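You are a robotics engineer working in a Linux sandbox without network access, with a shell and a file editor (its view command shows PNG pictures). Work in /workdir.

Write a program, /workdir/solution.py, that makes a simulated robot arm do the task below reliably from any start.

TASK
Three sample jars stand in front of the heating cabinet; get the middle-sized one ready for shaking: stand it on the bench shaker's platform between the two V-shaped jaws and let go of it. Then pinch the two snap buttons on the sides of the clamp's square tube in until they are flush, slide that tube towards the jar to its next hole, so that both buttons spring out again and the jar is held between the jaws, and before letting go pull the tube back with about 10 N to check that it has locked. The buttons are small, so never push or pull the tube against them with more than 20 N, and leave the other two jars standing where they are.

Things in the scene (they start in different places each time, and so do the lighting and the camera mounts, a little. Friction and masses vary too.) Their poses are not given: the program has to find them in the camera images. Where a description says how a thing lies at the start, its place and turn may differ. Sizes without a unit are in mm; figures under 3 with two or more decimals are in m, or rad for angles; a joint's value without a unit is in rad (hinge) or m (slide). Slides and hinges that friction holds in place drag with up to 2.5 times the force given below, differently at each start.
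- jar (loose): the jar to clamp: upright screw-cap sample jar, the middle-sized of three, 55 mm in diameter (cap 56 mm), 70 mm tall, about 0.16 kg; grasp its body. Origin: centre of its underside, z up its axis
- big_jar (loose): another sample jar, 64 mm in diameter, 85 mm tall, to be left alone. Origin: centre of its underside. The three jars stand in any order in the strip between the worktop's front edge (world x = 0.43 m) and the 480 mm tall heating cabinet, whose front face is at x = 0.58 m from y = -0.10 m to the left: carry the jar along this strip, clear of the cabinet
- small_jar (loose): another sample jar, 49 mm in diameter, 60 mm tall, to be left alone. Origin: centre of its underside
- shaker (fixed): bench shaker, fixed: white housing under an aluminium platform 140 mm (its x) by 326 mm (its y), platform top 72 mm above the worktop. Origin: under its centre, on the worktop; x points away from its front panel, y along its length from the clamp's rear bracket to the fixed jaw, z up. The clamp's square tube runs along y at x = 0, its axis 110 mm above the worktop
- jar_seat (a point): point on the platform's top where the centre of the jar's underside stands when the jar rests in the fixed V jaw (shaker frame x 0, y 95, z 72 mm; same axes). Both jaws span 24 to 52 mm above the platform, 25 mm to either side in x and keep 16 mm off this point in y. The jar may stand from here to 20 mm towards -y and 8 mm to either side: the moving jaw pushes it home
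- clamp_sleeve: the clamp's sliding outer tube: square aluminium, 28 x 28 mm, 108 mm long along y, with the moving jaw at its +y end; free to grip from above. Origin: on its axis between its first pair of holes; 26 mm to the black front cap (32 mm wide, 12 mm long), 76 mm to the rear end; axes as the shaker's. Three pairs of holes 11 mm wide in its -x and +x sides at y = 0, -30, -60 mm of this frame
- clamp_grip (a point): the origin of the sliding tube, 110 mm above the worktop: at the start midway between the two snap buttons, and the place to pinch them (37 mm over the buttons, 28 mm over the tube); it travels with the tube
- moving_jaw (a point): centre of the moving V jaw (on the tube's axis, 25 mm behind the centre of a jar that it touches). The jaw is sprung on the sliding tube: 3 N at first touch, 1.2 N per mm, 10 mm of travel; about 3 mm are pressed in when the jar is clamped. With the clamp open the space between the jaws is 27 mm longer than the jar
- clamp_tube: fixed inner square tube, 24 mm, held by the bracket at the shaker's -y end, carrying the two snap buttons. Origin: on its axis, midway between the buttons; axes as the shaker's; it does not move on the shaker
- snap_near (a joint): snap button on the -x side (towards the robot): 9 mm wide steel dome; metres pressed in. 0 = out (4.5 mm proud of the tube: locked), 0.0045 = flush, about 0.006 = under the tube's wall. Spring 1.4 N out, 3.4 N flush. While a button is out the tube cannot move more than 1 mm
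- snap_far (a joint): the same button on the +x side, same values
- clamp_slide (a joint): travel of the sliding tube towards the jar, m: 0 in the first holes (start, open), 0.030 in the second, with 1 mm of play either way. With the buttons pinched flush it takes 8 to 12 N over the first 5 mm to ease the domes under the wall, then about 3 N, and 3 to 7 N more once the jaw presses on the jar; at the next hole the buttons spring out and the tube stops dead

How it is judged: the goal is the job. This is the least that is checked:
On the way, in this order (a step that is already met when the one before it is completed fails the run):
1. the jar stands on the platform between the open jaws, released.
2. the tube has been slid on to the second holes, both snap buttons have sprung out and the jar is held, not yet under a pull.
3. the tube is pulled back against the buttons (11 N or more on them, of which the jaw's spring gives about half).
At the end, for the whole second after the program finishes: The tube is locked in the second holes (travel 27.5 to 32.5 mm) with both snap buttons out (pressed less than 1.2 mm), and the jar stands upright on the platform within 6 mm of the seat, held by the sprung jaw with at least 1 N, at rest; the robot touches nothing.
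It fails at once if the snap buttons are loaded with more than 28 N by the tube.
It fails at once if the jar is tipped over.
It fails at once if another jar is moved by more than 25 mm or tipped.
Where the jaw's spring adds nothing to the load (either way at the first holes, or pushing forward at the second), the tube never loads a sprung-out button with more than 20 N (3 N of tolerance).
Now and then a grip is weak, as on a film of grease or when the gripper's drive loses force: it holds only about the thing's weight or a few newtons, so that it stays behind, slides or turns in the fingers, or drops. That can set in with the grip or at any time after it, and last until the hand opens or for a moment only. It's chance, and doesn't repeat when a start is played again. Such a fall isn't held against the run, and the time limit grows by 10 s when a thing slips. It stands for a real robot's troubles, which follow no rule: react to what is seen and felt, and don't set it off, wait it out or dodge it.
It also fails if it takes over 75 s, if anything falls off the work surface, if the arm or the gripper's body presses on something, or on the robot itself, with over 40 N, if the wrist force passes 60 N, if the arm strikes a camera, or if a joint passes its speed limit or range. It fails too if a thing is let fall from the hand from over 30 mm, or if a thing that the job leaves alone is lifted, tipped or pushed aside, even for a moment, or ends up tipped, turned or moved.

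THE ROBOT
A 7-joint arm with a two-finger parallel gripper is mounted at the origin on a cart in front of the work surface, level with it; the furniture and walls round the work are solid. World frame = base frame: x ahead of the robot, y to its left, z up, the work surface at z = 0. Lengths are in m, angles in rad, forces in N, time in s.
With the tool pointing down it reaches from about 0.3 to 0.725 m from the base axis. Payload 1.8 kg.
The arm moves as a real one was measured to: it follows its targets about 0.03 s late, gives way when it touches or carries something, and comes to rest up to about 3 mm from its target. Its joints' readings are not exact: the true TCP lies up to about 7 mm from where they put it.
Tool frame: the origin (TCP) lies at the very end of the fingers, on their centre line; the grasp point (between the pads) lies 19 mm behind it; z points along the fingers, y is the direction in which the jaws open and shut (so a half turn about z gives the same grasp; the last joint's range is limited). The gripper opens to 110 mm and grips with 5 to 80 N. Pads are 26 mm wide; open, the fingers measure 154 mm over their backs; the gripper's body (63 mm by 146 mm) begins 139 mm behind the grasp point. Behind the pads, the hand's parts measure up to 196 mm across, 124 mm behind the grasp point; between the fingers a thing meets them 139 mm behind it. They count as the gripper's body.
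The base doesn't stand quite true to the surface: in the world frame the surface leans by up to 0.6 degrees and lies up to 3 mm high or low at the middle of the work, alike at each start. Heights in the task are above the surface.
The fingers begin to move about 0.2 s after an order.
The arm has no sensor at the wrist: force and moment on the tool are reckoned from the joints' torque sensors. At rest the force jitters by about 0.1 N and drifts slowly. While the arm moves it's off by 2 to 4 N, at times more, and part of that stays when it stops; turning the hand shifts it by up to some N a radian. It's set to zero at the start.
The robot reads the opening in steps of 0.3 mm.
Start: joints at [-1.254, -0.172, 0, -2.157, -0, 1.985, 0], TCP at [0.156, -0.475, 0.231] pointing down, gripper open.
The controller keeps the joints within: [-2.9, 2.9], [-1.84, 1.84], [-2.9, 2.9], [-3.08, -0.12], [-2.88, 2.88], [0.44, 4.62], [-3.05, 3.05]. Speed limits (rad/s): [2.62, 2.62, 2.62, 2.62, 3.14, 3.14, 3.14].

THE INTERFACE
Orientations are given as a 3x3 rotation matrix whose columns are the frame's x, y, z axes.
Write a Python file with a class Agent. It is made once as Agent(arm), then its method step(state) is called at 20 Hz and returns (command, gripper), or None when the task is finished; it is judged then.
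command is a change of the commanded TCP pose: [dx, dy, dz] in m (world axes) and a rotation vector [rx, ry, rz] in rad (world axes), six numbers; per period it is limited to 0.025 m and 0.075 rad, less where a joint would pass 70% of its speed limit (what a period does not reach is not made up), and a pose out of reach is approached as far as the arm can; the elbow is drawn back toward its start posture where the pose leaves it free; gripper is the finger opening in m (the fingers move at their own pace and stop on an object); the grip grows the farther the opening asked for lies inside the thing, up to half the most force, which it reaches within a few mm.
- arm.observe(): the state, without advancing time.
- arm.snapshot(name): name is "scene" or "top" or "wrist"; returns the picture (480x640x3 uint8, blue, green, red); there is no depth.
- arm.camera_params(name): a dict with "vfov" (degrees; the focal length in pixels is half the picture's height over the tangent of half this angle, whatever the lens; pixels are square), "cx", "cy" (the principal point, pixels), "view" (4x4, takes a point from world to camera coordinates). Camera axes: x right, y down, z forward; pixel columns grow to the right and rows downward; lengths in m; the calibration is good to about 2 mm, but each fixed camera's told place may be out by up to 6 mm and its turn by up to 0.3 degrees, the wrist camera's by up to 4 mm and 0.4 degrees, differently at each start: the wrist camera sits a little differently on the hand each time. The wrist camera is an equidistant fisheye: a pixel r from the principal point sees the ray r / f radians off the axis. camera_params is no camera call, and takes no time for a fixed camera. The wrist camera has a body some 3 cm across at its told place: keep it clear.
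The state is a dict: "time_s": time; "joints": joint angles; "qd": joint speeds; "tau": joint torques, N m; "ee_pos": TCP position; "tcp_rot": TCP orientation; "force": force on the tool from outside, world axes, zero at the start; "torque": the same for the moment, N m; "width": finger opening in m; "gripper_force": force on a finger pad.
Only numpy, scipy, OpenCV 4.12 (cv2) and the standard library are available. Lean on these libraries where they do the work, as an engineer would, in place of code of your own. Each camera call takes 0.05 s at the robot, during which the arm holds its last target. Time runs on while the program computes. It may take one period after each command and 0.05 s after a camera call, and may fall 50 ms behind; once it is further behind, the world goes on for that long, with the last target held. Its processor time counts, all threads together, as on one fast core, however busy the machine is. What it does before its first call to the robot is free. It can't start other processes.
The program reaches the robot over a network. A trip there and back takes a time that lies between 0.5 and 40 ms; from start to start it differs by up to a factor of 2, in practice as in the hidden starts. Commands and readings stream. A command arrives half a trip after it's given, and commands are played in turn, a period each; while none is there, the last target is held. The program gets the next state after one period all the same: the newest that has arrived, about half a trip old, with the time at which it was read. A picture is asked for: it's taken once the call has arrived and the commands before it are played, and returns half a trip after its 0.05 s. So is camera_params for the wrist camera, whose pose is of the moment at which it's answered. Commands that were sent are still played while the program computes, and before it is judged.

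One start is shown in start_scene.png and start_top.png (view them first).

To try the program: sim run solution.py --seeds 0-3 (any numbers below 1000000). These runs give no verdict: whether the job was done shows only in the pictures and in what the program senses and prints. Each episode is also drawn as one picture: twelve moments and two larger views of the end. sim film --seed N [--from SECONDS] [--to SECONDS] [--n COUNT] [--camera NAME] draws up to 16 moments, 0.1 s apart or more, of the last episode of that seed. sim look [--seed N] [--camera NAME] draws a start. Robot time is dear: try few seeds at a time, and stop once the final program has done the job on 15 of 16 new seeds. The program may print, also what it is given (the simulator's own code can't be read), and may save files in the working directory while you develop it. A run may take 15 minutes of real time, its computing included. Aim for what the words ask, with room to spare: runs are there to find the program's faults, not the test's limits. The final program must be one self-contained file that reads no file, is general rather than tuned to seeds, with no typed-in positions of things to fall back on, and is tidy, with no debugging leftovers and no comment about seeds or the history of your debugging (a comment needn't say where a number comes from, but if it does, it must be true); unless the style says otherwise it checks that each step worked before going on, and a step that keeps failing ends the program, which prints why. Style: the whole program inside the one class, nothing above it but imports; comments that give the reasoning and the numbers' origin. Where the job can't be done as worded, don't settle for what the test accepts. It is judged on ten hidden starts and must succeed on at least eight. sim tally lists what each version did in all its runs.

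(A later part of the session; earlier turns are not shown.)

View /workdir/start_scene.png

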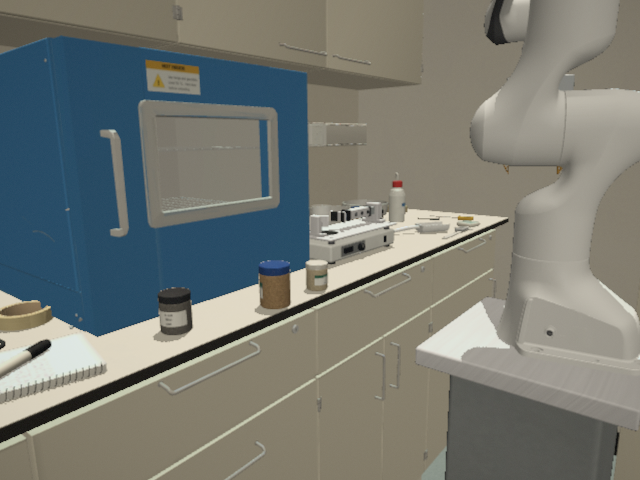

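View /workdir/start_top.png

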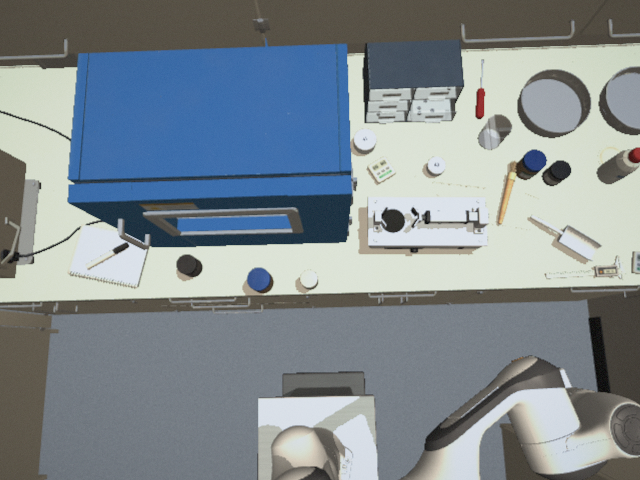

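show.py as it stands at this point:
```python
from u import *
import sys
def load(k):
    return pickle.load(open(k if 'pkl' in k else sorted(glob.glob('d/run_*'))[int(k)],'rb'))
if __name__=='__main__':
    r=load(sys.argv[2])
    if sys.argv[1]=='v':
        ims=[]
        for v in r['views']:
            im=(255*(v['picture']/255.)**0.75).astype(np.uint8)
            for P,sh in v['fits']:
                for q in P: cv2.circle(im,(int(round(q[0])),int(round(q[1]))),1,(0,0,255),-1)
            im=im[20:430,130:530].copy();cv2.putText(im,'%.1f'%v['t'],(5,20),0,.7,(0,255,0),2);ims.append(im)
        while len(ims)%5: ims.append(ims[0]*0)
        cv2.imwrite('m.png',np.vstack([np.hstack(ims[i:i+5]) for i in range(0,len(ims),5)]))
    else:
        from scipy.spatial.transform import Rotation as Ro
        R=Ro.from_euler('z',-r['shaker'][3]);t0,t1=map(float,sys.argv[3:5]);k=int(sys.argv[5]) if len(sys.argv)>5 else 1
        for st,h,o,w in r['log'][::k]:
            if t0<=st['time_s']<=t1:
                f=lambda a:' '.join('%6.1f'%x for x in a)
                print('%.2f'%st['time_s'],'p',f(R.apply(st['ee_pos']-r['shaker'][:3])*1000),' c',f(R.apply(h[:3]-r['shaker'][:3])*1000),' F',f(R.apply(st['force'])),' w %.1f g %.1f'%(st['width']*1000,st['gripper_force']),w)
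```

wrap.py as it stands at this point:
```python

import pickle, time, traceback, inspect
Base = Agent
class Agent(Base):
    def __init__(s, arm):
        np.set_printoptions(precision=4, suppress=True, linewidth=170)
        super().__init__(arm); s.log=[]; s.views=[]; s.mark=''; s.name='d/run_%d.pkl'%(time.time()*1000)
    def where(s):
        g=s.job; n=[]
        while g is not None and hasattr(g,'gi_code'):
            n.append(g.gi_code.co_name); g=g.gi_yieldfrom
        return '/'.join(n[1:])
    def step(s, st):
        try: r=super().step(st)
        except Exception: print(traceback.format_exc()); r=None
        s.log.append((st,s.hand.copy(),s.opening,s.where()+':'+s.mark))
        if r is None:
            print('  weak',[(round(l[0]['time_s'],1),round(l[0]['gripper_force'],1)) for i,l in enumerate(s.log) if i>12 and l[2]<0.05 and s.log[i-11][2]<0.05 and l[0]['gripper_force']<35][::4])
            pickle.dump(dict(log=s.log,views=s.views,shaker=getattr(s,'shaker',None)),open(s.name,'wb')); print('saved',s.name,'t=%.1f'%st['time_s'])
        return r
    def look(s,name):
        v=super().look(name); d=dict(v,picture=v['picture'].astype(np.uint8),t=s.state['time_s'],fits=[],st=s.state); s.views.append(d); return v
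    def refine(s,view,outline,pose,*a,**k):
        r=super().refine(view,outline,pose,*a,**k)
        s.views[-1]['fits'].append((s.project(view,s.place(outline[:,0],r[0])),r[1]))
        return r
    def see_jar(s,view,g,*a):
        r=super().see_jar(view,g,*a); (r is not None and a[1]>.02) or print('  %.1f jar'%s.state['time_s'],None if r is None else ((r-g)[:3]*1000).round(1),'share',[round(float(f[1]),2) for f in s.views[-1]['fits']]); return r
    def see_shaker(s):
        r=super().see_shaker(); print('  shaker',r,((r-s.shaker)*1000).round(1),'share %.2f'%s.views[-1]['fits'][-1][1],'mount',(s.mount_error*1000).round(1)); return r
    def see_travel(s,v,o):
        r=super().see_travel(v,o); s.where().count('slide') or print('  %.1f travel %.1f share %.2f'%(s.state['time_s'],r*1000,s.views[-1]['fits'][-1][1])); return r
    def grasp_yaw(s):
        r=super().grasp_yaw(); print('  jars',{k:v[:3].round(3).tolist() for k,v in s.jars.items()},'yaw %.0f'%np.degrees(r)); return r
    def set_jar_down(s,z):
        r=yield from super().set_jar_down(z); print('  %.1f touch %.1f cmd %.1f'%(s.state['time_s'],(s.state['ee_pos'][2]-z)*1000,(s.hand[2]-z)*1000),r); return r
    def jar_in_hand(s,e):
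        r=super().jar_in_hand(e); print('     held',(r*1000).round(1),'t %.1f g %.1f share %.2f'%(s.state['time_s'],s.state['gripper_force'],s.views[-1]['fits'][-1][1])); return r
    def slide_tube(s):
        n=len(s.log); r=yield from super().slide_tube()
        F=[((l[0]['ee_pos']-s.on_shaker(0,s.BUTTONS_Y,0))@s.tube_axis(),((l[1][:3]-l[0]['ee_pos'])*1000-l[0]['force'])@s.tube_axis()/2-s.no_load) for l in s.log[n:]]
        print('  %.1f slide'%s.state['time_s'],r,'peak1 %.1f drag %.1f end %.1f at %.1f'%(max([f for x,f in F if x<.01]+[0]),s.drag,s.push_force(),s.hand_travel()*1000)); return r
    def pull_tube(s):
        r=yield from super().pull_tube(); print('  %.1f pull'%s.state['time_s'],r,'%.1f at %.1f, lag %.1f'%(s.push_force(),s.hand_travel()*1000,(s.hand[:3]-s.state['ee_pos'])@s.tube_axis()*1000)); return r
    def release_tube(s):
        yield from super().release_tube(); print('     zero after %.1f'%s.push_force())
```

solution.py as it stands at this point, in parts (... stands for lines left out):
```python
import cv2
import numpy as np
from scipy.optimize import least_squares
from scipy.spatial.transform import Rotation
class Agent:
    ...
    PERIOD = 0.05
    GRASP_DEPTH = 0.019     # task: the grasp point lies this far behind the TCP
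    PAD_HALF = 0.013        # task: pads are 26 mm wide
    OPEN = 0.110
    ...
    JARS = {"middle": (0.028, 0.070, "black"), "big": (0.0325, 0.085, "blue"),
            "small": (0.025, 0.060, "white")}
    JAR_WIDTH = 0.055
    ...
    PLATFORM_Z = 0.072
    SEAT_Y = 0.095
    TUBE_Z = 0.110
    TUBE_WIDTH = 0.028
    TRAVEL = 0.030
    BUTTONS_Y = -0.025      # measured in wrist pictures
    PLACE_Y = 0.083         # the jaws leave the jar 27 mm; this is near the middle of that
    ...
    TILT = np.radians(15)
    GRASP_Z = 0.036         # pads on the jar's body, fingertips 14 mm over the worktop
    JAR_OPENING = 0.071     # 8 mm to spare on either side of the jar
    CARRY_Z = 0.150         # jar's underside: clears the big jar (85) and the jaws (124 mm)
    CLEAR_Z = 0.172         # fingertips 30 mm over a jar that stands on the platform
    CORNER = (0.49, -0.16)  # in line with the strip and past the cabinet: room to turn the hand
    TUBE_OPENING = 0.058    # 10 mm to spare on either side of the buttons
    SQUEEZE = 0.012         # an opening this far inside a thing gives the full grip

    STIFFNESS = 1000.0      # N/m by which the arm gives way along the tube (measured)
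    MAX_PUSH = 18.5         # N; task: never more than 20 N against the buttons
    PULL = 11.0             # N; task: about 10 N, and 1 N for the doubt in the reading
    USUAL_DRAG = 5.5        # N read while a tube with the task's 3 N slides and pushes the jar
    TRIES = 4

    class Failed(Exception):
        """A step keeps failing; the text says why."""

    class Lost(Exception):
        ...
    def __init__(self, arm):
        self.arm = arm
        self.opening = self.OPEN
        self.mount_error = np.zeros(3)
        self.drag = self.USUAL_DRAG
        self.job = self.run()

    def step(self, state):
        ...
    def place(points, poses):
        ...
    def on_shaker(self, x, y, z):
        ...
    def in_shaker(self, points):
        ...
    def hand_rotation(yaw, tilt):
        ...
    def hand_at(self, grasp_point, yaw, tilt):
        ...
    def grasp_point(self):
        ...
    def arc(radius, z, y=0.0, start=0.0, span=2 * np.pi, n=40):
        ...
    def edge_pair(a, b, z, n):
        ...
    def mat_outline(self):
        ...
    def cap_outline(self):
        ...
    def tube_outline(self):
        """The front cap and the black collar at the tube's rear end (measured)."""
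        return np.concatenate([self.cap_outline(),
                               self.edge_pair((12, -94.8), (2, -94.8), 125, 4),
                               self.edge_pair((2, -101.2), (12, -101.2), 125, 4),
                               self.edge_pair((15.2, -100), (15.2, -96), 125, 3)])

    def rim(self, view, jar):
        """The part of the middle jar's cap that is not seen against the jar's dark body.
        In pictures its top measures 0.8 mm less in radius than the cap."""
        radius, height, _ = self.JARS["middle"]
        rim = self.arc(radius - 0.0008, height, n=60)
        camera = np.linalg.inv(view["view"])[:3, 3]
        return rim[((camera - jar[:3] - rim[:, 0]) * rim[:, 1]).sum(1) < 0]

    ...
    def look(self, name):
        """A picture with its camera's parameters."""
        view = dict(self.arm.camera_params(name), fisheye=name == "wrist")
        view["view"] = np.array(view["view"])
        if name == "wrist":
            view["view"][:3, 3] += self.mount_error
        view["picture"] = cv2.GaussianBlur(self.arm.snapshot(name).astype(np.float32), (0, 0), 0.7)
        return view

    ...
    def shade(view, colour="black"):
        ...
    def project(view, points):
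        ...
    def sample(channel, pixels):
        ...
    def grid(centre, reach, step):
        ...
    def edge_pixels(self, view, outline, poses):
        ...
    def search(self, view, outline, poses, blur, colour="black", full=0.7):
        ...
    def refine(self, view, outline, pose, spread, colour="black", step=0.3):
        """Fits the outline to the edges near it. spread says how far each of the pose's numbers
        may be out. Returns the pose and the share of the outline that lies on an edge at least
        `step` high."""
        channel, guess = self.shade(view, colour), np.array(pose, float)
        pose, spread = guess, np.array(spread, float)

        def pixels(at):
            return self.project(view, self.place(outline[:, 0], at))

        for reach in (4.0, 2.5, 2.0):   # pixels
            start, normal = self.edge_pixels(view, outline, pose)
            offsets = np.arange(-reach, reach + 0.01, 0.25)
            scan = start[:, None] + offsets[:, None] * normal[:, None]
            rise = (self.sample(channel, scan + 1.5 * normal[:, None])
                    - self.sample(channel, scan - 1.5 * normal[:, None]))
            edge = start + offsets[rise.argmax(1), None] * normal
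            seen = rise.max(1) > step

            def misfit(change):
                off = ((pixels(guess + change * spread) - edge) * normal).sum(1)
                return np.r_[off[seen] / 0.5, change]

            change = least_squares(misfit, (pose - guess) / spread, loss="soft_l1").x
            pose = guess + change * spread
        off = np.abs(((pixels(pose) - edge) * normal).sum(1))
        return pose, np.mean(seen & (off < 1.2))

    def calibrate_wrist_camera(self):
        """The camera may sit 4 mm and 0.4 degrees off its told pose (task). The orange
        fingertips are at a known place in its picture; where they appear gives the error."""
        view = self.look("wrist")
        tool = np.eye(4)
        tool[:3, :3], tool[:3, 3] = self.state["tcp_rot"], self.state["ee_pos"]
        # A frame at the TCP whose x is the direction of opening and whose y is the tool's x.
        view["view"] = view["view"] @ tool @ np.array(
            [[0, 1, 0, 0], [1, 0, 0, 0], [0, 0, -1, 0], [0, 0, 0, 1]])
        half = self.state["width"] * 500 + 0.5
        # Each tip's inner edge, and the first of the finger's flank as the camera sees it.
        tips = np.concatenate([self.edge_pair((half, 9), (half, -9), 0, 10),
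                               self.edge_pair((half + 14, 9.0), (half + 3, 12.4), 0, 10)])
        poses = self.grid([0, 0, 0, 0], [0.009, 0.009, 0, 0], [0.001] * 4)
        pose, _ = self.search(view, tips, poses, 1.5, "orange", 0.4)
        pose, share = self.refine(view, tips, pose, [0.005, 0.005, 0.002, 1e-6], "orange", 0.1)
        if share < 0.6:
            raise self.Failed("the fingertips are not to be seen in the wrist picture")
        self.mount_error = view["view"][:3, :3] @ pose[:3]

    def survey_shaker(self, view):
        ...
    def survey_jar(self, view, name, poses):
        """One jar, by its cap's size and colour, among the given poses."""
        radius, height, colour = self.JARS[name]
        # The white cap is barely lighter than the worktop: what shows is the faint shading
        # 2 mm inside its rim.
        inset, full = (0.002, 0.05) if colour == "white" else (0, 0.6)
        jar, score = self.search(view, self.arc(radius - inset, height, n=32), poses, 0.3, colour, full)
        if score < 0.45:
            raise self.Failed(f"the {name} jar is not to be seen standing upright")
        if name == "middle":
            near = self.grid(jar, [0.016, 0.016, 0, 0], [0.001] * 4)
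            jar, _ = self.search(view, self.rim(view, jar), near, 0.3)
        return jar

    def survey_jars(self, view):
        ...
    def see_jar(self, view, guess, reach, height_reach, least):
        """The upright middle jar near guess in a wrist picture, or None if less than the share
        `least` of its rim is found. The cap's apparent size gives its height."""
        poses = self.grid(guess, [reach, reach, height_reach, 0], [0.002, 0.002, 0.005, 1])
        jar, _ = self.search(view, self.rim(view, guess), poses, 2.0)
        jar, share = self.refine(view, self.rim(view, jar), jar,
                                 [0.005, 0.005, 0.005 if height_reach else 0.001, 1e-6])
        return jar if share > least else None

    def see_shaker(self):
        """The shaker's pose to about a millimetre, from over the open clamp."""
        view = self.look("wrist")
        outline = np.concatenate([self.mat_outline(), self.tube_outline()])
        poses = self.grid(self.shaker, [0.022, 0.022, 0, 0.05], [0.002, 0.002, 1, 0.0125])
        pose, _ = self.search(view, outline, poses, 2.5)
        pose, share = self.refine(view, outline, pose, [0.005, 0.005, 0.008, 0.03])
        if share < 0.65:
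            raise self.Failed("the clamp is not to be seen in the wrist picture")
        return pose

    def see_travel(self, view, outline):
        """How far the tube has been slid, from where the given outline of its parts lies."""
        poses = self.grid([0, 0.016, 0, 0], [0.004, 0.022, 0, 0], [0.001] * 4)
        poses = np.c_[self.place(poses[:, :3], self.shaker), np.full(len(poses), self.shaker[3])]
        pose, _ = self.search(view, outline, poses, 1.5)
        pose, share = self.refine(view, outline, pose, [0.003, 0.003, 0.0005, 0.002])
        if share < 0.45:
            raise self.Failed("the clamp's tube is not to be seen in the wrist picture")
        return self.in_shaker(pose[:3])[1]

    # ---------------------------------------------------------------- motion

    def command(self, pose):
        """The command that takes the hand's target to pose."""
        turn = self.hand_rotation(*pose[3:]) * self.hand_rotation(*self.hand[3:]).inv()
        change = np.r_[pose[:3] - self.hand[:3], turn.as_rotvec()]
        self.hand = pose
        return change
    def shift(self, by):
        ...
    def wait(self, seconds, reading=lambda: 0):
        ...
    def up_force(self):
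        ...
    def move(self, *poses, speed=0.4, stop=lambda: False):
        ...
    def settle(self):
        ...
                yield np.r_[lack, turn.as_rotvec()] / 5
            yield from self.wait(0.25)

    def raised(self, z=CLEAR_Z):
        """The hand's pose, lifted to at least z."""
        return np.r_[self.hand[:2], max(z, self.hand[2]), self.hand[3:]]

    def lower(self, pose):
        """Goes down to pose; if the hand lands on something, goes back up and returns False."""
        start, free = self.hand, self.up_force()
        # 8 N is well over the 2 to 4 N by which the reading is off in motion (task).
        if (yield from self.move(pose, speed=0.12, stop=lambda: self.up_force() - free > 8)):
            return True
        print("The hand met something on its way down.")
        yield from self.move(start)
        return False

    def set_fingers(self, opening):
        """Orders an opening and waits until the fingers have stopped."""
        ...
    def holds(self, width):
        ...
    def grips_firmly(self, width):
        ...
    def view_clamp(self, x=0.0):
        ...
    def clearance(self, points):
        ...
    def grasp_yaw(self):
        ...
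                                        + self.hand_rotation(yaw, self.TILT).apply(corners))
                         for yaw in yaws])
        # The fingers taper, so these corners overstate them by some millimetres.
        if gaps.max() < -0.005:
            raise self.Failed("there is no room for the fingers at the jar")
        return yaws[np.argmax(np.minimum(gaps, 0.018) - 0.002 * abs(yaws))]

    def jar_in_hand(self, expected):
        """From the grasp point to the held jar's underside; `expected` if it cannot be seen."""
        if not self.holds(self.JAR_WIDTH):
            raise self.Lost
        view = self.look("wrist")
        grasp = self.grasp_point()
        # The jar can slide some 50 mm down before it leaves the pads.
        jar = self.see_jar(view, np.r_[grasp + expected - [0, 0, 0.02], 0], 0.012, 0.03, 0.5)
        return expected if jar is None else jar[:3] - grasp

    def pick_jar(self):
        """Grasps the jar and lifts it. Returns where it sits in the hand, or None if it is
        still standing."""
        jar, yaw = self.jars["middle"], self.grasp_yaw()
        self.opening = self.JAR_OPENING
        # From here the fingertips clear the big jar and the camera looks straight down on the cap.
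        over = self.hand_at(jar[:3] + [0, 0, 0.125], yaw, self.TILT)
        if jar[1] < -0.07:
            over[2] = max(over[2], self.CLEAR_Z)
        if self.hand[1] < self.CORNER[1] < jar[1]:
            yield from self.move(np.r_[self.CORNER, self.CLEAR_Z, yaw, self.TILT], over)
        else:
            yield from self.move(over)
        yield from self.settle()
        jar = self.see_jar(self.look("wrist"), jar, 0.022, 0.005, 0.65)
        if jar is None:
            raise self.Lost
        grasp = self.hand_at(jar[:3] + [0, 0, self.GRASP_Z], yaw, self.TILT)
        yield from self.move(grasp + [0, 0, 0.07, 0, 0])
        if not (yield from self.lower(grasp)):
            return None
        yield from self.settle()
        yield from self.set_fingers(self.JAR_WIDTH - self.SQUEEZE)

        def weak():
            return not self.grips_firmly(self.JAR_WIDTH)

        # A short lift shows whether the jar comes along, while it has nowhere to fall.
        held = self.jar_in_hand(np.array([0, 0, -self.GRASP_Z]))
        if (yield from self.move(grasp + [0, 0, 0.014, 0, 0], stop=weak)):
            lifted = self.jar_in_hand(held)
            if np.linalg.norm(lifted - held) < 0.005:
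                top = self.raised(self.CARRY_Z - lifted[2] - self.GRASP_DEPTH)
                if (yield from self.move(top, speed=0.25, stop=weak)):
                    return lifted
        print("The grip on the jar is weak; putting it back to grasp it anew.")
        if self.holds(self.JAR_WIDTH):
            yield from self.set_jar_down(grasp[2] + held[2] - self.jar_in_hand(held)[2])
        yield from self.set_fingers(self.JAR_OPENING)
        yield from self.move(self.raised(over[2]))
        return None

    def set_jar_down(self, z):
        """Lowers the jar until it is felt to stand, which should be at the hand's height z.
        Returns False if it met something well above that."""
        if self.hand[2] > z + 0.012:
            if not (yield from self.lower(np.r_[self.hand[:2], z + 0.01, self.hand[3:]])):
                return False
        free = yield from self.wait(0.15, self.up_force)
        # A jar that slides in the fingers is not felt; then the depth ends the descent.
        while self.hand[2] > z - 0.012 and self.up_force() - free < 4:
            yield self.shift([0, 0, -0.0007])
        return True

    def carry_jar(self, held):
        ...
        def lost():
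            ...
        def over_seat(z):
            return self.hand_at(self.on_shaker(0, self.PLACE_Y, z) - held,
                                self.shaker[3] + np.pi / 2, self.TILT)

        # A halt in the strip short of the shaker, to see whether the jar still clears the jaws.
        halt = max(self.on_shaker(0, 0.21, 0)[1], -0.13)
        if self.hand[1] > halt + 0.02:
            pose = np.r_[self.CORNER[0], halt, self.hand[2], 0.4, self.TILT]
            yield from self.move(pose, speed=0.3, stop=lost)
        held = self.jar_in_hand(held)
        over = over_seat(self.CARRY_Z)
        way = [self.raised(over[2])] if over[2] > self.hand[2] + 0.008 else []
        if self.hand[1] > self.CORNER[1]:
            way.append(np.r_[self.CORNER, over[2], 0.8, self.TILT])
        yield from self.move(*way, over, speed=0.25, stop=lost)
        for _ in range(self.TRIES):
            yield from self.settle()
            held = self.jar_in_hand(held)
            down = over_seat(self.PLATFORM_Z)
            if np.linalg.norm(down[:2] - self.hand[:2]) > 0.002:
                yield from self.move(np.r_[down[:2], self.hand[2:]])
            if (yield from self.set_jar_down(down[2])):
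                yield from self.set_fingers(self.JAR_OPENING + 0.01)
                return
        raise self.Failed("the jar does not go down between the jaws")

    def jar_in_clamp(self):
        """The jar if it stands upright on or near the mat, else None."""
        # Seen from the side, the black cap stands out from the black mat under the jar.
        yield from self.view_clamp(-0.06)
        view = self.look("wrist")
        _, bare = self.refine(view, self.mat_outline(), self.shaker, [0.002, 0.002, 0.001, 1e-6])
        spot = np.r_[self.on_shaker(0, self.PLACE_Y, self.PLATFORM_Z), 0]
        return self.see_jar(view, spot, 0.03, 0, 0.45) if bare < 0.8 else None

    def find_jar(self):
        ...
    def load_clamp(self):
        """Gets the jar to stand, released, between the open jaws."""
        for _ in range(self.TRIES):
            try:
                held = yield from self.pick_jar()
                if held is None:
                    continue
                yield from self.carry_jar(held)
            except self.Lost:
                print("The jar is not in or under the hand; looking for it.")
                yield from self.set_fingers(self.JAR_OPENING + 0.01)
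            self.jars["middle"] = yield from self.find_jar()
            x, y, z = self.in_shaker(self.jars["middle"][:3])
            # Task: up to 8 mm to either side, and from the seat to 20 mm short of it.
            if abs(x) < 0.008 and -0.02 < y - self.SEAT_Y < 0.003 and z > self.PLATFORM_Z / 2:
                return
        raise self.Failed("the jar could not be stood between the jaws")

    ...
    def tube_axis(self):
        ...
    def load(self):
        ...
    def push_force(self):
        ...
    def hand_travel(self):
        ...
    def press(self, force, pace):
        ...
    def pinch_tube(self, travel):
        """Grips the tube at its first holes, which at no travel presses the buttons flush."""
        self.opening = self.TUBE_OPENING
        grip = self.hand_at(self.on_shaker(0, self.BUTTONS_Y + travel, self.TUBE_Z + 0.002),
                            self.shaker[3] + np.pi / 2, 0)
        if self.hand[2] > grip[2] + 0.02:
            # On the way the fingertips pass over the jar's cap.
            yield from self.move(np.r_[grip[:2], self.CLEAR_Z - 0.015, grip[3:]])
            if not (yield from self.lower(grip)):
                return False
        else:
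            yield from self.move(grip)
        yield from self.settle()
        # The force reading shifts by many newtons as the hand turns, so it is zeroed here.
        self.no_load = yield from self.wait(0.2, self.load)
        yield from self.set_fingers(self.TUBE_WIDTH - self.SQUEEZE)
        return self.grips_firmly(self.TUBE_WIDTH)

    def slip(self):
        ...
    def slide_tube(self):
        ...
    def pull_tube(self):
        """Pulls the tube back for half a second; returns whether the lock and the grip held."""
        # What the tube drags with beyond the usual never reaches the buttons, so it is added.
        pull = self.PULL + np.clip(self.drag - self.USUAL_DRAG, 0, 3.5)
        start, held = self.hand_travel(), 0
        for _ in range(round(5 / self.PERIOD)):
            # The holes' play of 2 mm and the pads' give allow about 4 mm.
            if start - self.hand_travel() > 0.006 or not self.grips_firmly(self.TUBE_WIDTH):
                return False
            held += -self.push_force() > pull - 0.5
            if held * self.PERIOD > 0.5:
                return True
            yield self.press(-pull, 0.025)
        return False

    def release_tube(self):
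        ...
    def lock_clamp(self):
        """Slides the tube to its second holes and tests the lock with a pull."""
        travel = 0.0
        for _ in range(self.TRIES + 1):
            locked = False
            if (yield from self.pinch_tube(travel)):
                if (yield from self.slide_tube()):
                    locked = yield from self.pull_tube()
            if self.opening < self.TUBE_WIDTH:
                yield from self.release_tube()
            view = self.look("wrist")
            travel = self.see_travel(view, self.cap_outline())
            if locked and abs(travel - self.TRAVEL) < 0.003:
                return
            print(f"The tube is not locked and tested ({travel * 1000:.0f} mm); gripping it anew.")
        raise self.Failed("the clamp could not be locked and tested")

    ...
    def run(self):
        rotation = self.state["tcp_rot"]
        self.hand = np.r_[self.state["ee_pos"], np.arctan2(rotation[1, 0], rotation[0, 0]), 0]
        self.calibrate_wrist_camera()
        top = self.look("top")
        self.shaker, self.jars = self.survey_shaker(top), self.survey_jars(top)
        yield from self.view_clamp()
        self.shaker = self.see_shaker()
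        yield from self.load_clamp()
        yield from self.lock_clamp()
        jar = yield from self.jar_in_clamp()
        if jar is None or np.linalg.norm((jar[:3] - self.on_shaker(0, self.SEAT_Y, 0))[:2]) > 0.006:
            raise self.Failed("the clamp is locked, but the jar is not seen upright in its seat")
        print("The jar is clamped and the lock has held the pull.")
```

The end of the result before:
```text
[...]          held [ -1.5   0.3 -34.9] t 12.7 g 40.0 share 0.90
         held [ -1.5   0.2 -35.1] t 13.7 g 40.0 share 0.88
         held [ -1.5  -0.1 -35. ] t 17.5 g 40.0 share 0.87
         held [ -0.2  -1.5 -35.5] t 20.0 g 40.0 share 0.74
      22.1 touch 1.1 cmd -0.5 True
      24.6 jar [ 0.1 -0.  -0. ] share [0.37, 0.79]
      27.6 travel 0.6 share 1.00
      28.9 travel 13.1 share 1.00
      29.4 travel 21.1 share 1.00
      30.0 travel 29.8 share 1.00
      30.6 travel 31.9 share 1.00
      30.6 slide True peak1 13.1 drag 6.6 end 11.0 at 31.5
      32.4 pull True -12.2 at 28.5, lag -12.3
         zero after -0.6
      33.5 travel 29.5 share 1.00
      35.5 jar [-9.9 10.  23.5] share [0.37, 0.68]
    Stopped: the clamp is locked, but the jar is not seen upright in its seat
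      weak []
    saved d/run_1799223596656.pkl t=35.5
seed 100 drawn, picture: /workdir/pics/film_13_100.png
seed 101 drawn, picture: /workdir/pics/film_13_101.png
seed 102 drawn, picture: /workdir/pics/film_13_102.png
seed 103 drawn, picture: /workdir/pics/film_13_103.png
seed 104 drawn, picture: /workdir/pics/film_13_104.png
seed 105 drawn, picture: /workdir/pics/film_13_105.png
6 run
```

```bash
cd /workdir; cat > a4.py <<'E'
from show import *
rows=[[],[],[]]
for k in range(-6,0):
    r=load(str(k))
    for j,(v,box) in enumerate(((r['views'][-1],(50,250,280,440)),(r['views'][-2],(20,400,270,430)))):
        im=(255*(v['picture']/255.)**0.6).astype(np.uint8);im=cv2.resize(im,None,fx=2,fy=2,interpolation=cv2.INTER_CUBIC)
        if j==0:
          for q in v['fits'][-1][0]: cv2.circle(im,(int(round(2*q[0])),int(round(2*q[1]))),1,(0,0,255),-1)
        rows[j].append(im[2*box[0]:2*box[1],2*box[2]:2*box[3]])
cv2.imwrite('m.png',np.vstack([np.hstack(r) for r in rows[:2]]))
E
python3 a4.py
```

View /workdir/m.png

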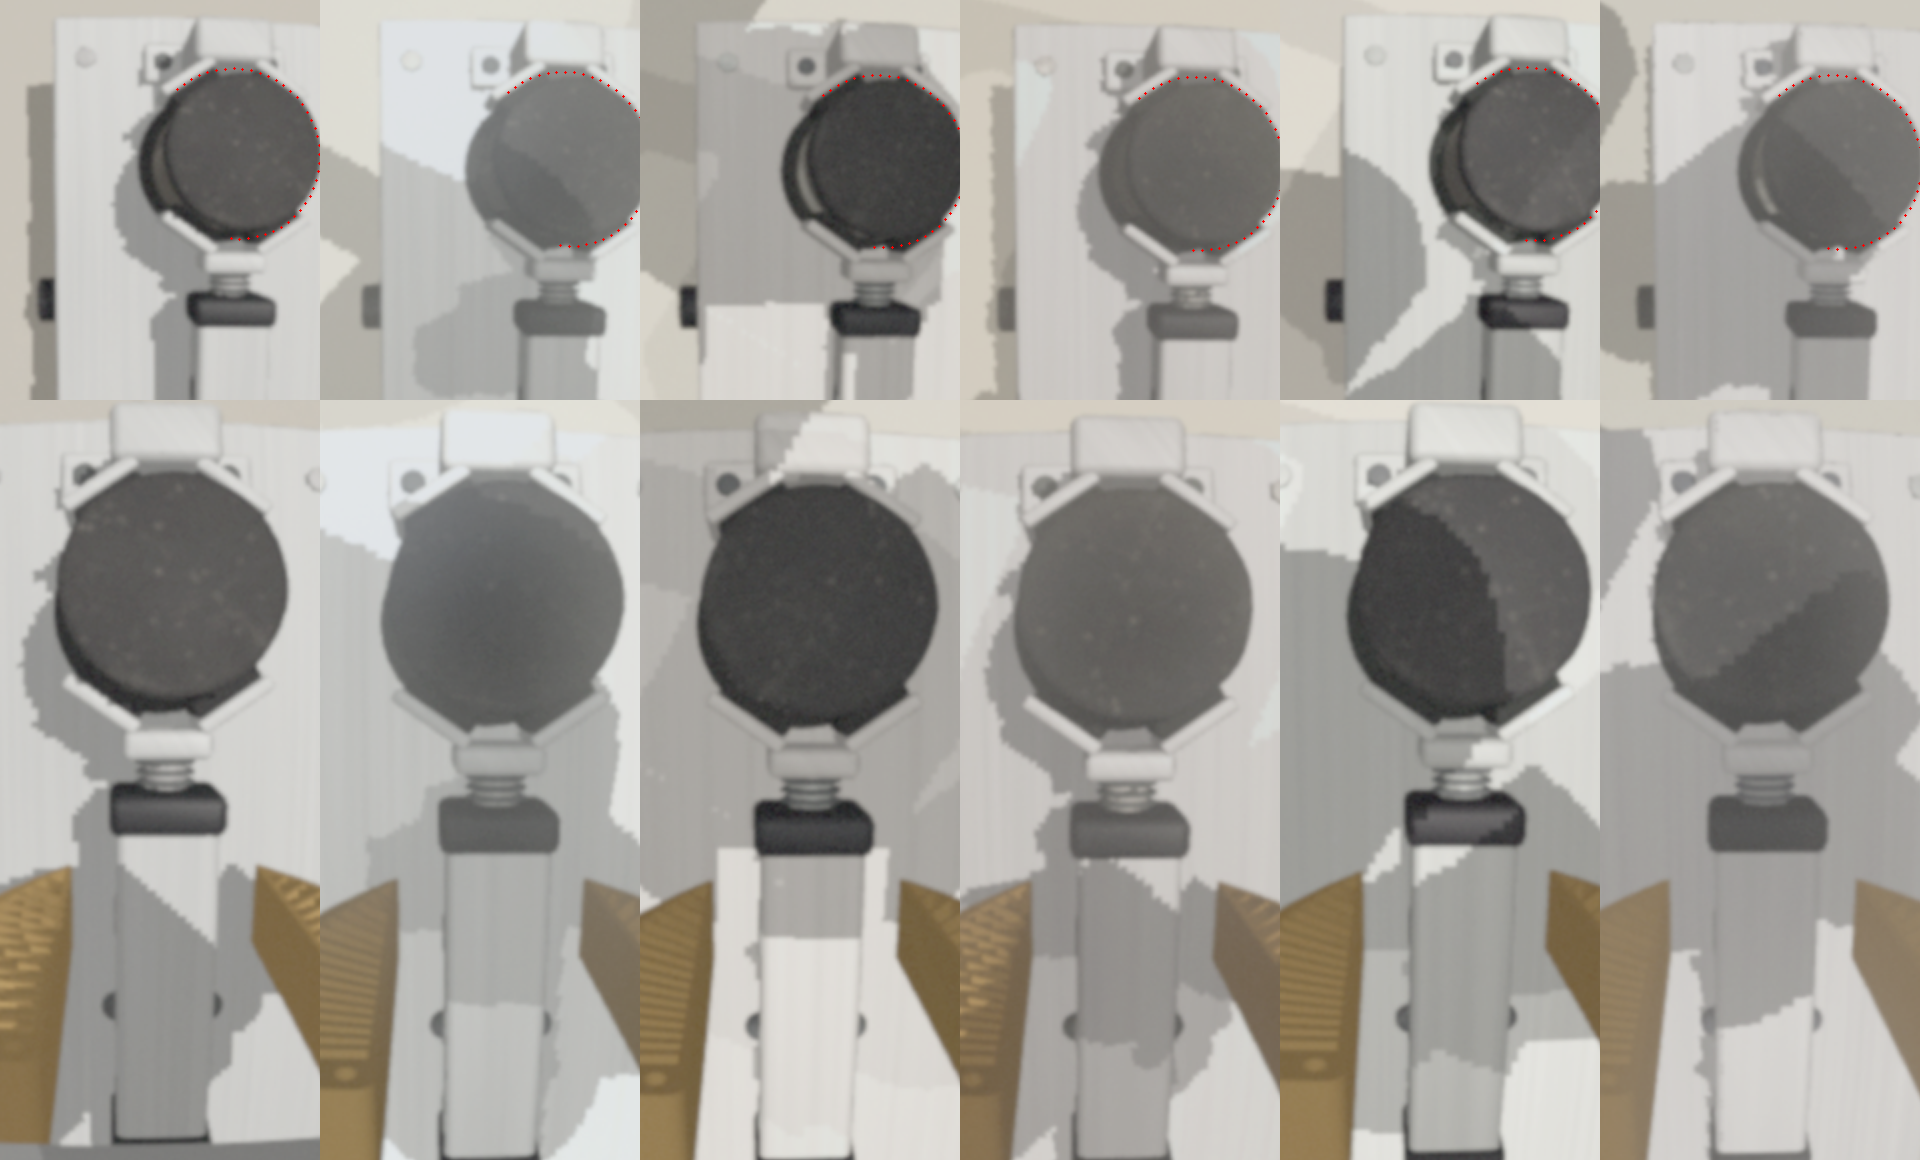

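```bash
cd /workdir; python3 - <<'E'
s=open('solution.py').read()
def rep(a,b):
    global s
    assert s.count(a)==1,a
    s=s.replace(a,b)
rep('''        jar, share = self.refine(view, self.rim(view, jar), jar,
                                 [0.005, 0.005, 0.005 if height_reach else 0.001, 1e-6])
''','''        spread = [0.005, 0.005, 0.005 if height_reach else 0, 0]
        jar, share = self.refine(view, self.rim(view, jar), jar, spread)
''')
rep('''        pose, spread = guess, np.array(spread, float)
''','''        pose, change, spread = guess, np.zeros(4), np.array(spread, float)
''')
rep('least_squares(misfit, (pose - guess) / spread, loss','least_squares(misfit, change, loss')
s=s.replace(', 1e-6]',', 0]')
rep('[0.002, 0.002, 0.001, 0])','[0.002, 0.002, 0, 0])')
rep('[0.003, 0.003, 0.0005, 0.002]','[0.003, 0.003, 0, 0]')
rep('self.grid(self.shaker, [0.022, 0.022, 0, 0.05], [0.002, 0.002, 1, 0.0125])','self.grid(self.shaker, [0.035, 0.035, 0, 0.05], [0.0025, 0.0025, 1, 0.0125])')
rep('''        jar, score = self.search(view, self.arc(radius - inset, height, n=32), poses, 0.3, colour, full)
''','''        outline = self.arc(radius - inset, height, n=32)
        jar, score = self.search(view, outline, poses, 0.3, colour, full)
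''')
rep('''            jar, _ = self.search(view, self.rim(view, jar), near, 0.3)
        return jar
''','''            jar, _ = self.search(view, self.rim(view, jar), near, 0.3)
        return jar
''')
rep('''        if name == "wrist":
            view["view"][:3, 3] += self.mount_error
''','''        view["view"][:3, 3] += self.camera_error[name]
''')
rep('self.mount_error = np.zeros(3)','self.camera_error = {"top": np.zeros(3), "wrist": np.zeros(3)}  # in the camera\'s axes')
rep('self.mount_error = view["view"]','self.camera_error["wrist"] = view["view"]')
rep('''        self.shaker, self.jars = self.survey_shaker(top), self.survey_jars(top)
        yield from self.view_clamp()
        self.shaker = self.see_shaker()
''','''        self.shaker = self.survey_shaker(top)
        yield from self.view_clamp()
        roughly, self.shaker = self.shaker, self.see_shaker()
        # The top camera is out by much the same for the jars as it was for the shaker.
        self.camera_error["top"] = top["view"][:3, :2] @ (roughly - self.shaker)[:2]
        top["view"][:3, 3] += self.camera_error["top"]
        self.jars = self.survey_jars(top)
''')
rep('''    def lower(self, pose):
        """Goes down to pose; if the hand lands on something, goes back up and returns False."""
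        start, free = self.hand, self.up_force()
        # 8 N is well over the 2 to 4 N by which the reading is off in motion (task).
        if (yield from self.move(pose, speed=0.12, stop=lambda: self.up_force() - free > 8)):
            return True
''','''    def lower(self, pose, watch=lambda: None):
        """Goes down to pose, calling watch() each period. If the hand lands on something, it
        goes back up and returns False."""
        start, free = self.hand, self.up_force()

        def landed():
            watch()
            # Well over the 2 to 4 N by which the reading is off in motion (task).
            return self.up_force() - free > 8

        if (yield from self.move(pose, speed=0.12, stop=landed)):
            return True
''')
rep('''    def jar_in_hand(self, expected):
        """From the grasp point to the held jar's underside; `expected` if it cannot be seen."""
        if not self.holds(self.JAR_WIDTH):
            raise self.Lost
''','''    def mind_jar(self):
        if not self.holds(self.JAR_WIDTH):
            raise self.Lost

    def jar_in_hand(self, expected):
        """From the grasp point to the held jar's underside; `expected` if it cannot be seen."""
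        self.mind_jar()
''')
rep('jar, 0.022, 0.005, 0.65)','jar, 0.028, 0.005, 0.55)')
a=s.index('        if self.holds(self.JAR_WIDTH):\n            yield from self.set_jar_down(grasp');b=s.index('    def jar_in_clamp')
s=s[:a]+'''        yield from self.set_jar_down(jar[:3], held)
        yield from self.move(self.raised(over[2]))
        return None

    def set_jar_down(self, spot, held):
        """Lowers the jar onto the spot under it until it is felt to stand, and lets go."""
        for _ in range(self.TRIES):
            held = self.jar_in_hand(held)
            down = self.hand_at(spot - held, *self.hand[3:])
            if self.hand[2] > down[2] + 0.015:
                if np.linalg.norm(down[:2] - self.hand[:2]) > 0.002:
                    yield from self.move(np.r_[down[:2], self.hand[2:]], stop=self.mind_jar)
                if not (yield from self.lower(down + [0, 0, 0.012, 0, 0], self.mind_jar)):
                    continue
            free = yield from self.wait(0.15, self.up_force)
            # A jar that slides in the fingers is not felt; then the depth ends the descent.
            while self.hand[2] > down[2] - 0.01 and self.up_force() - free < 4:
                self.mind_jar()
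                yield self.shift([0, 0, -0.0008])
            yield from self.set_fingers(self.JAR_OPENING)
            return
        raise self.Failed("the jar cannot be set down: something is under it")

    def carry_jar(self, held):
        """Carries the jar along the strip and over the shaker, and stands it between the jaws."""
        # A halt in the strip short of the shaker, to see whether the jar still clears the jaws.
        halt = max(self.on_shaker(0, 0.21, 0)[1], -0.13)
        if self.hand[1] > halt + 0.02:
            pose = np.r_[self.CORNER[0], halt, self.hand[2], 0.4, self.TILT]
            yield from self.move(pose, speed=0.3, stop=self.mind_jar)
        held = self.jar_in_hand(held)
        over = self.hand_at(self.on_shaker(0, self.PLACE_Y, self.CARRY_Z) - held,
                            self.shaker[3] + np.pi / 2, self.TILT)
        way = [self.raised(over[2])] if over[2] > self.hand[2] + 0.008 else []
        if self.hand[1] > self.CORNER[1]:
            way.append(np.r_[self.CORNER, over[2], 0.8, self.TILT])
        yield from self.move(*way, over, speed=0.25, stop=self.mind_jar)
        yield from self.settle()
        yield from self.set_jar_down(self.on_shaker(0, self.PLACE_Y, self.PLATFORM_Z), held)

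'''+s[b:]
rep('self.set_fingers(self.JAR_OPENING + 0.01)','self.set_fingers(self.JAR_OPENING)')
rep('''            # On the way the fingertips pass over the jar's cap.
            yield from self.move(np.r_[grip[:2], self.CLEAR_Z - 0.015, grip[3:]])
''','''            yield from self.move(grip + [0, 0, 0.06, 0, 0])
''')
rep('''    USUAL_DRAG = 5.5 ''','''    USUAL_DRAG = 6.5 ''')
rep('self.USUAL_DRAG, 0, 3.5)','self.USUAL_DRAG, 0, 3)')
rep('''    def rim(self, view, jar):''','''    def button_outline(self, side):
        """The dome of a button that is out (task: 9 mm wide, 4.5 mm proud of the tube)."""
        dome = self.arc(0.0045, self.TUBE_Z, self.BUTTONS_Y, np.radians(-55), np.radians(110), 9)
        dome[:, 0, 0] += self.TUBE_WIDTH / 2
        return dome * [side, 1, 1]

    def rim(self, view, jar):''')
rep('''    # ---------------------------------------------------------------- motion
''','''    def see_buttons_out(self, view):
        """Whether both steel domes show beside the tube; they are a little darker than the platform."""
        shares = [self.refine(view, self.button_outline(side), self.shaker, [0.001, 0.001, 0, 0],
                              step=0.08)[1] for side in (-1, 1)]
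        return min(shares) > 0.5

    # ---------------------------------------------------------------- motion
''')
rep('''            if locked and abs(travel - self.TRAVEL) < 0.003:
                return
''','''            if locked and abs(travel - self.TRAVEL) < 0.003:
                return self.see_buttons_out(view)
''')
rep('''        """Slides the tube to its second holes and tests the lock with a pull."""''','''        """Slides the tube to its second holes and tests the lock with a pull. Returns whether
        both buttons are then seen to be out."""''')
rep('''        yield from self.lock_clamp()
        jar = yield from self.jar_in_clamp()
''','''        buttons_out = yield from self.lock_clamp()
        jar = yield from self.jar_in_clamp()
        if not buttons_out:
            raise self.Failed("the lock held the pull, but a button is not seen to be out")
''')
open('solution.py','w').write(s)
w=open('wrap.py').read()
w=w.replace("s.mount_error","s.camera_error['wrist']")
a=w.index("    def set_jar_down");b=w.index("    def jar_in_hand")
w=w[:a]+'''    def set_jar_down(s,spot,held):
        yield from super().set_jar_down(spot,held); print('  %.1f set down, jar underside err'%s.state['time_s'],((s.grasp_point()+s.held-spot)*1000).round(1))
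    def see_buttons_out(s,v):
        r=super().see_buttons_out(v); print('  buttons',r,[round(float(f[1]),2) for f in s.views[-1]['fits'][-2:]]); return r
'''+w[b:]
w=w.replace("r=super().jar_in_hand(e);","r=s.held=super().jar_in_hand(e);").replace("s.where().count('slide') or print('  %.1f travel","print('  %.1f travel")
w=w.replace("print('  %.1f travel","(inspect.stack(0)[1].function=='slip') or print('  %.1f travel")
open('wrap.py','w').write(w)
E
cat > a5.py <<'E'
from show import *
from solution import Agent
A=Agent(None)
for k in range(-9,0):
    r=load(str(k));A.shaker=r['shaker'];f=lambda v:dict(v,picture=v['picture'].astype(np.float32))
    sh=lambda v:[round(float(A.refine(f(v),A.button_outline(s),A.shaker,[.001,.001,0,0],step=.08)[1]),2) for s in (-1,1)]
    spot=np.r_[A.on_shaker(0,A.PLACE_Y,A.PLATFORM_Z),0];v=f(r['views'][-1]);j=A.see_jar(v,spot,.03,0,.45)
    sh0=A.shaker.copy();a=sh(r['views'][-2]);A.shaker=np.r_[A.on_shaker(0,-.015,0),sh0[3]];b=sh(r['views'][-2]);A.shaker=sh0
    print('buttons',a,'control (bare tube side)',b,'jar',None if j is None else (A.in_shaker(j[:3])*1000).round(1),A.refine(v,A.rim(v,j),j,[.005,.005,0,0])[1])
E
python3 a5.py
```

```text
Traceback (most recent call last):
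  File "/workdir/a5.py", line 9, in <module>
    print('buttons',a,'control (bare tube side)',b,'jar',None if j is None else (A.in_shaker(j[:3])*1000).round(1),A.refine(v,A.rim(v,j),j,[.005,.005,0,0])[1])
                                                                                                                              ~~~~~^^^^^
  File "/workdir/solution.py", line 151, in rim
    return rim[((camera - jar[:3] - rim[:, 0]) * rim[:, 1]).sum(1) < 0]
                          ~~~^^^^
TypeError: 'NoneType' object is not subscriptable
```

```bash
cd /workdir; sed -i 's/spot,.03,0,.45/spot,.03,0,0/; s/range(-9,0)/range(-6,0)/' a5.py; python3 a5.py
```

```text
buttons [1.0, 1.0] control (bare tube side) [0.0, 0.78] jar [-1.7 96.1 72. ] 0.631578947368421
buttons [1.0, 1.0] control (bare tube side) [0.78, 1.0] jar [-1.1 96.3 72. ] 0.5384615384615384
buttons [1.0, 1.0] control (bare tube side) [0.89, 0.33] jar [-1.8 96.5 72. ] 0.6153846153846154
buttons [1.0, 1.0] control (bare tube side) [0.78, 0.67] jar [-1.1 96.2 72. ] 0.5128205128205128
buttons [1.0, 1.0] control (bare tube side) [0.67, 1.0] jar [-1.4 96.4 72. ] 0.5641025641025641
buttons [1.0, 1.0] control (bare tube side) [1.0, 0.22] jar [-1.5 96.2 72. ] 0.5384615384615384
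```

```bash
cd /workdir; python3 - <<'E'
s=open('solution.py').read()
a=s.index('    def button_outline');b=s.index('    def rim(');s=s[:a]+s[b:]
a=s.index('    def see_buttons_out');b=s.index('    # ---------------------------------------------------------------- motion')
s=s[:a]+'''    def see_buttons_out(self, view, tube):
        """Whether both steel domes show beside the tube (task: 9 mm wide, 4.5 mm proud).
        A dome is darker than what lies 8 mm before and behind it."""
        channel, centre = self.shade(view), self.in_shaker(tube[:3])[0]
        for side in (-1, 1):
            x = centre + side * (self.TUBE_WIDTH / 2 + np.array([0.0025, 0.003, 0.0035]))
            spots = np.stack(np.meshgrid(x, self.BUTTONS_Y + np.array([-0.008, 0, 0.008]),
                                         self.TUBE_Z), -1)[:, :, 0]
            behind, dome, before = self.sample(
                channel, self.project(view, self.place(spots, self.shaker))).mean(1)
            if min(behind, before) - dome < 0.04:
                return False
        return True

'''+s[b:]
s=s.replace('''    def see_travel(self, view, outline):
        """How far the tube has been slid, from where the given outline of its parts lies."""
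''','''    def see_tube(self, view):
        """How far the tube lies from its start in the shaker's x and y, by its front cap."""
        outline = self.cap_outline()
''').replace("        return self.in_shaker(pose[:3])[1]\n","        return self.in_shaker(pose[:3])[:2]\n")
s=s.replace('''        view = self.look("wrist")
        return self.hand_travel() - self.see_travel(view, self.cap_outline())
''','''        return self.hand_travel() - self.see_tube(self.look("wrist"))[1]
''').replace("travel = self.see_travel(view, self.cap_outline())","aside, travel = self.see_tube(view)").replace("self.see_buttons_out(view)","self.see_buttons_out(view, aside)")
s=s.replace("def see_buttons_out(self, view, tube)","def see_buttons_out(self, view, aside)").replace("channel, centre = self.shade(view), self.in_shaker(tube[:3])[0]","channel = self.shade(view)").replace("x = centre + side","x = aside + side")
s=s.replace("spot, 0.03, 0, 0.45)","spot, 0.03, 0, 0.4)")
open('solution.py','w').write(s)
w=open('wrap.py').read()
w=w.replace("see_travel(s,v,o)","see_tube(s,v)").replace("see_travel(v,o)","see_tube(v)").replace("(s.state['time_s'],r*1000,s.views","(s.state['time_s'],r[1]*1000,s.views")
w=w.replace("see_buttons_out(s,v)","see_buttons_out(s,v,a)").replace("see_buttons_out(v); print('  buttons',r,[round(float(f[1]),2) for f in s.views[-1]['fits'][-2:]])","see_buttons_out(v,a); print('  buttons',r)")
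open('wrap.py','w').write(w)
E
cat > a5.py <<'E'
from show import *
from solution import Agent
A=Agent(None);o=A.sample;L=[]
A.sample=lambda c,p:(L.append(o(c,p)),L[-1])[1]
for k in range(-9,0):
    r=load(str(k));A.shaker=r['shaker'];v=r['views'][-2];v=dict(v,picture=v['picture'].astype(np.float32))
    x,t=A.see_tube(v);L.clear();A.BUTTONS_Y=-.025;a=A.see_buttons_out(v,x);m=[(l.mean(1)[[0,2]]-l.mean(1)[1]).round(2) for l in L]
    c=[]
    for y in (-.012,-.04,-.05,-.06): A.BUTTONS_Y=y;c.append(A.see_buttons_out(v,x))
    print(round(x*1000,1),a,m,'controls',c)
E
python3 a5.py
```

```text
-0.9 True [array([0.48, 0.48], dtype=float32), array([0.14, 0.14], dtype=float32)] controls [False, False, False, False]
-2.0 True [array([0.51, 0.51], dtype=float32), array([0.38, 0.4 ], dtype=float32)] controls [False, False, False, False]
-1.2 True [array([0.56, 0.56], dtype=float32), array([0.58, 0.31], dtype=float32)] controls [False, False, False, False]
-1.8 True [array([0.48, 0.47], dtype=float32), array([0.26, 0.25], dtype=float32)] controls [False, False, False, False]
-1.0 True [array([0.59, 0.59], dtype=float32), array([0.17, 0.1 ], dtype=float32)] controls [False, False, False, False]
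-1.3 True [array([0.65, 0.61], dtype=float32), array([0.31, 0.35], dtype=float32)] controls [False, False, False, False]
-1.4 True [array([0.46, 0.46], dtype=float32), array([0.27, 0.25], dtype=float32)] controls [False, False, False, False]
-1.4 True [array([0.5 , 0.51], dtype=float32), array([0.28, 0.22], dtype=float32)] controls [False, False, False, False]
-1.5 True [array([0.16, 0.27], dtype=float32), array([0.25, 0.22], dtype=float32)] controls [False, False, False, False]
```

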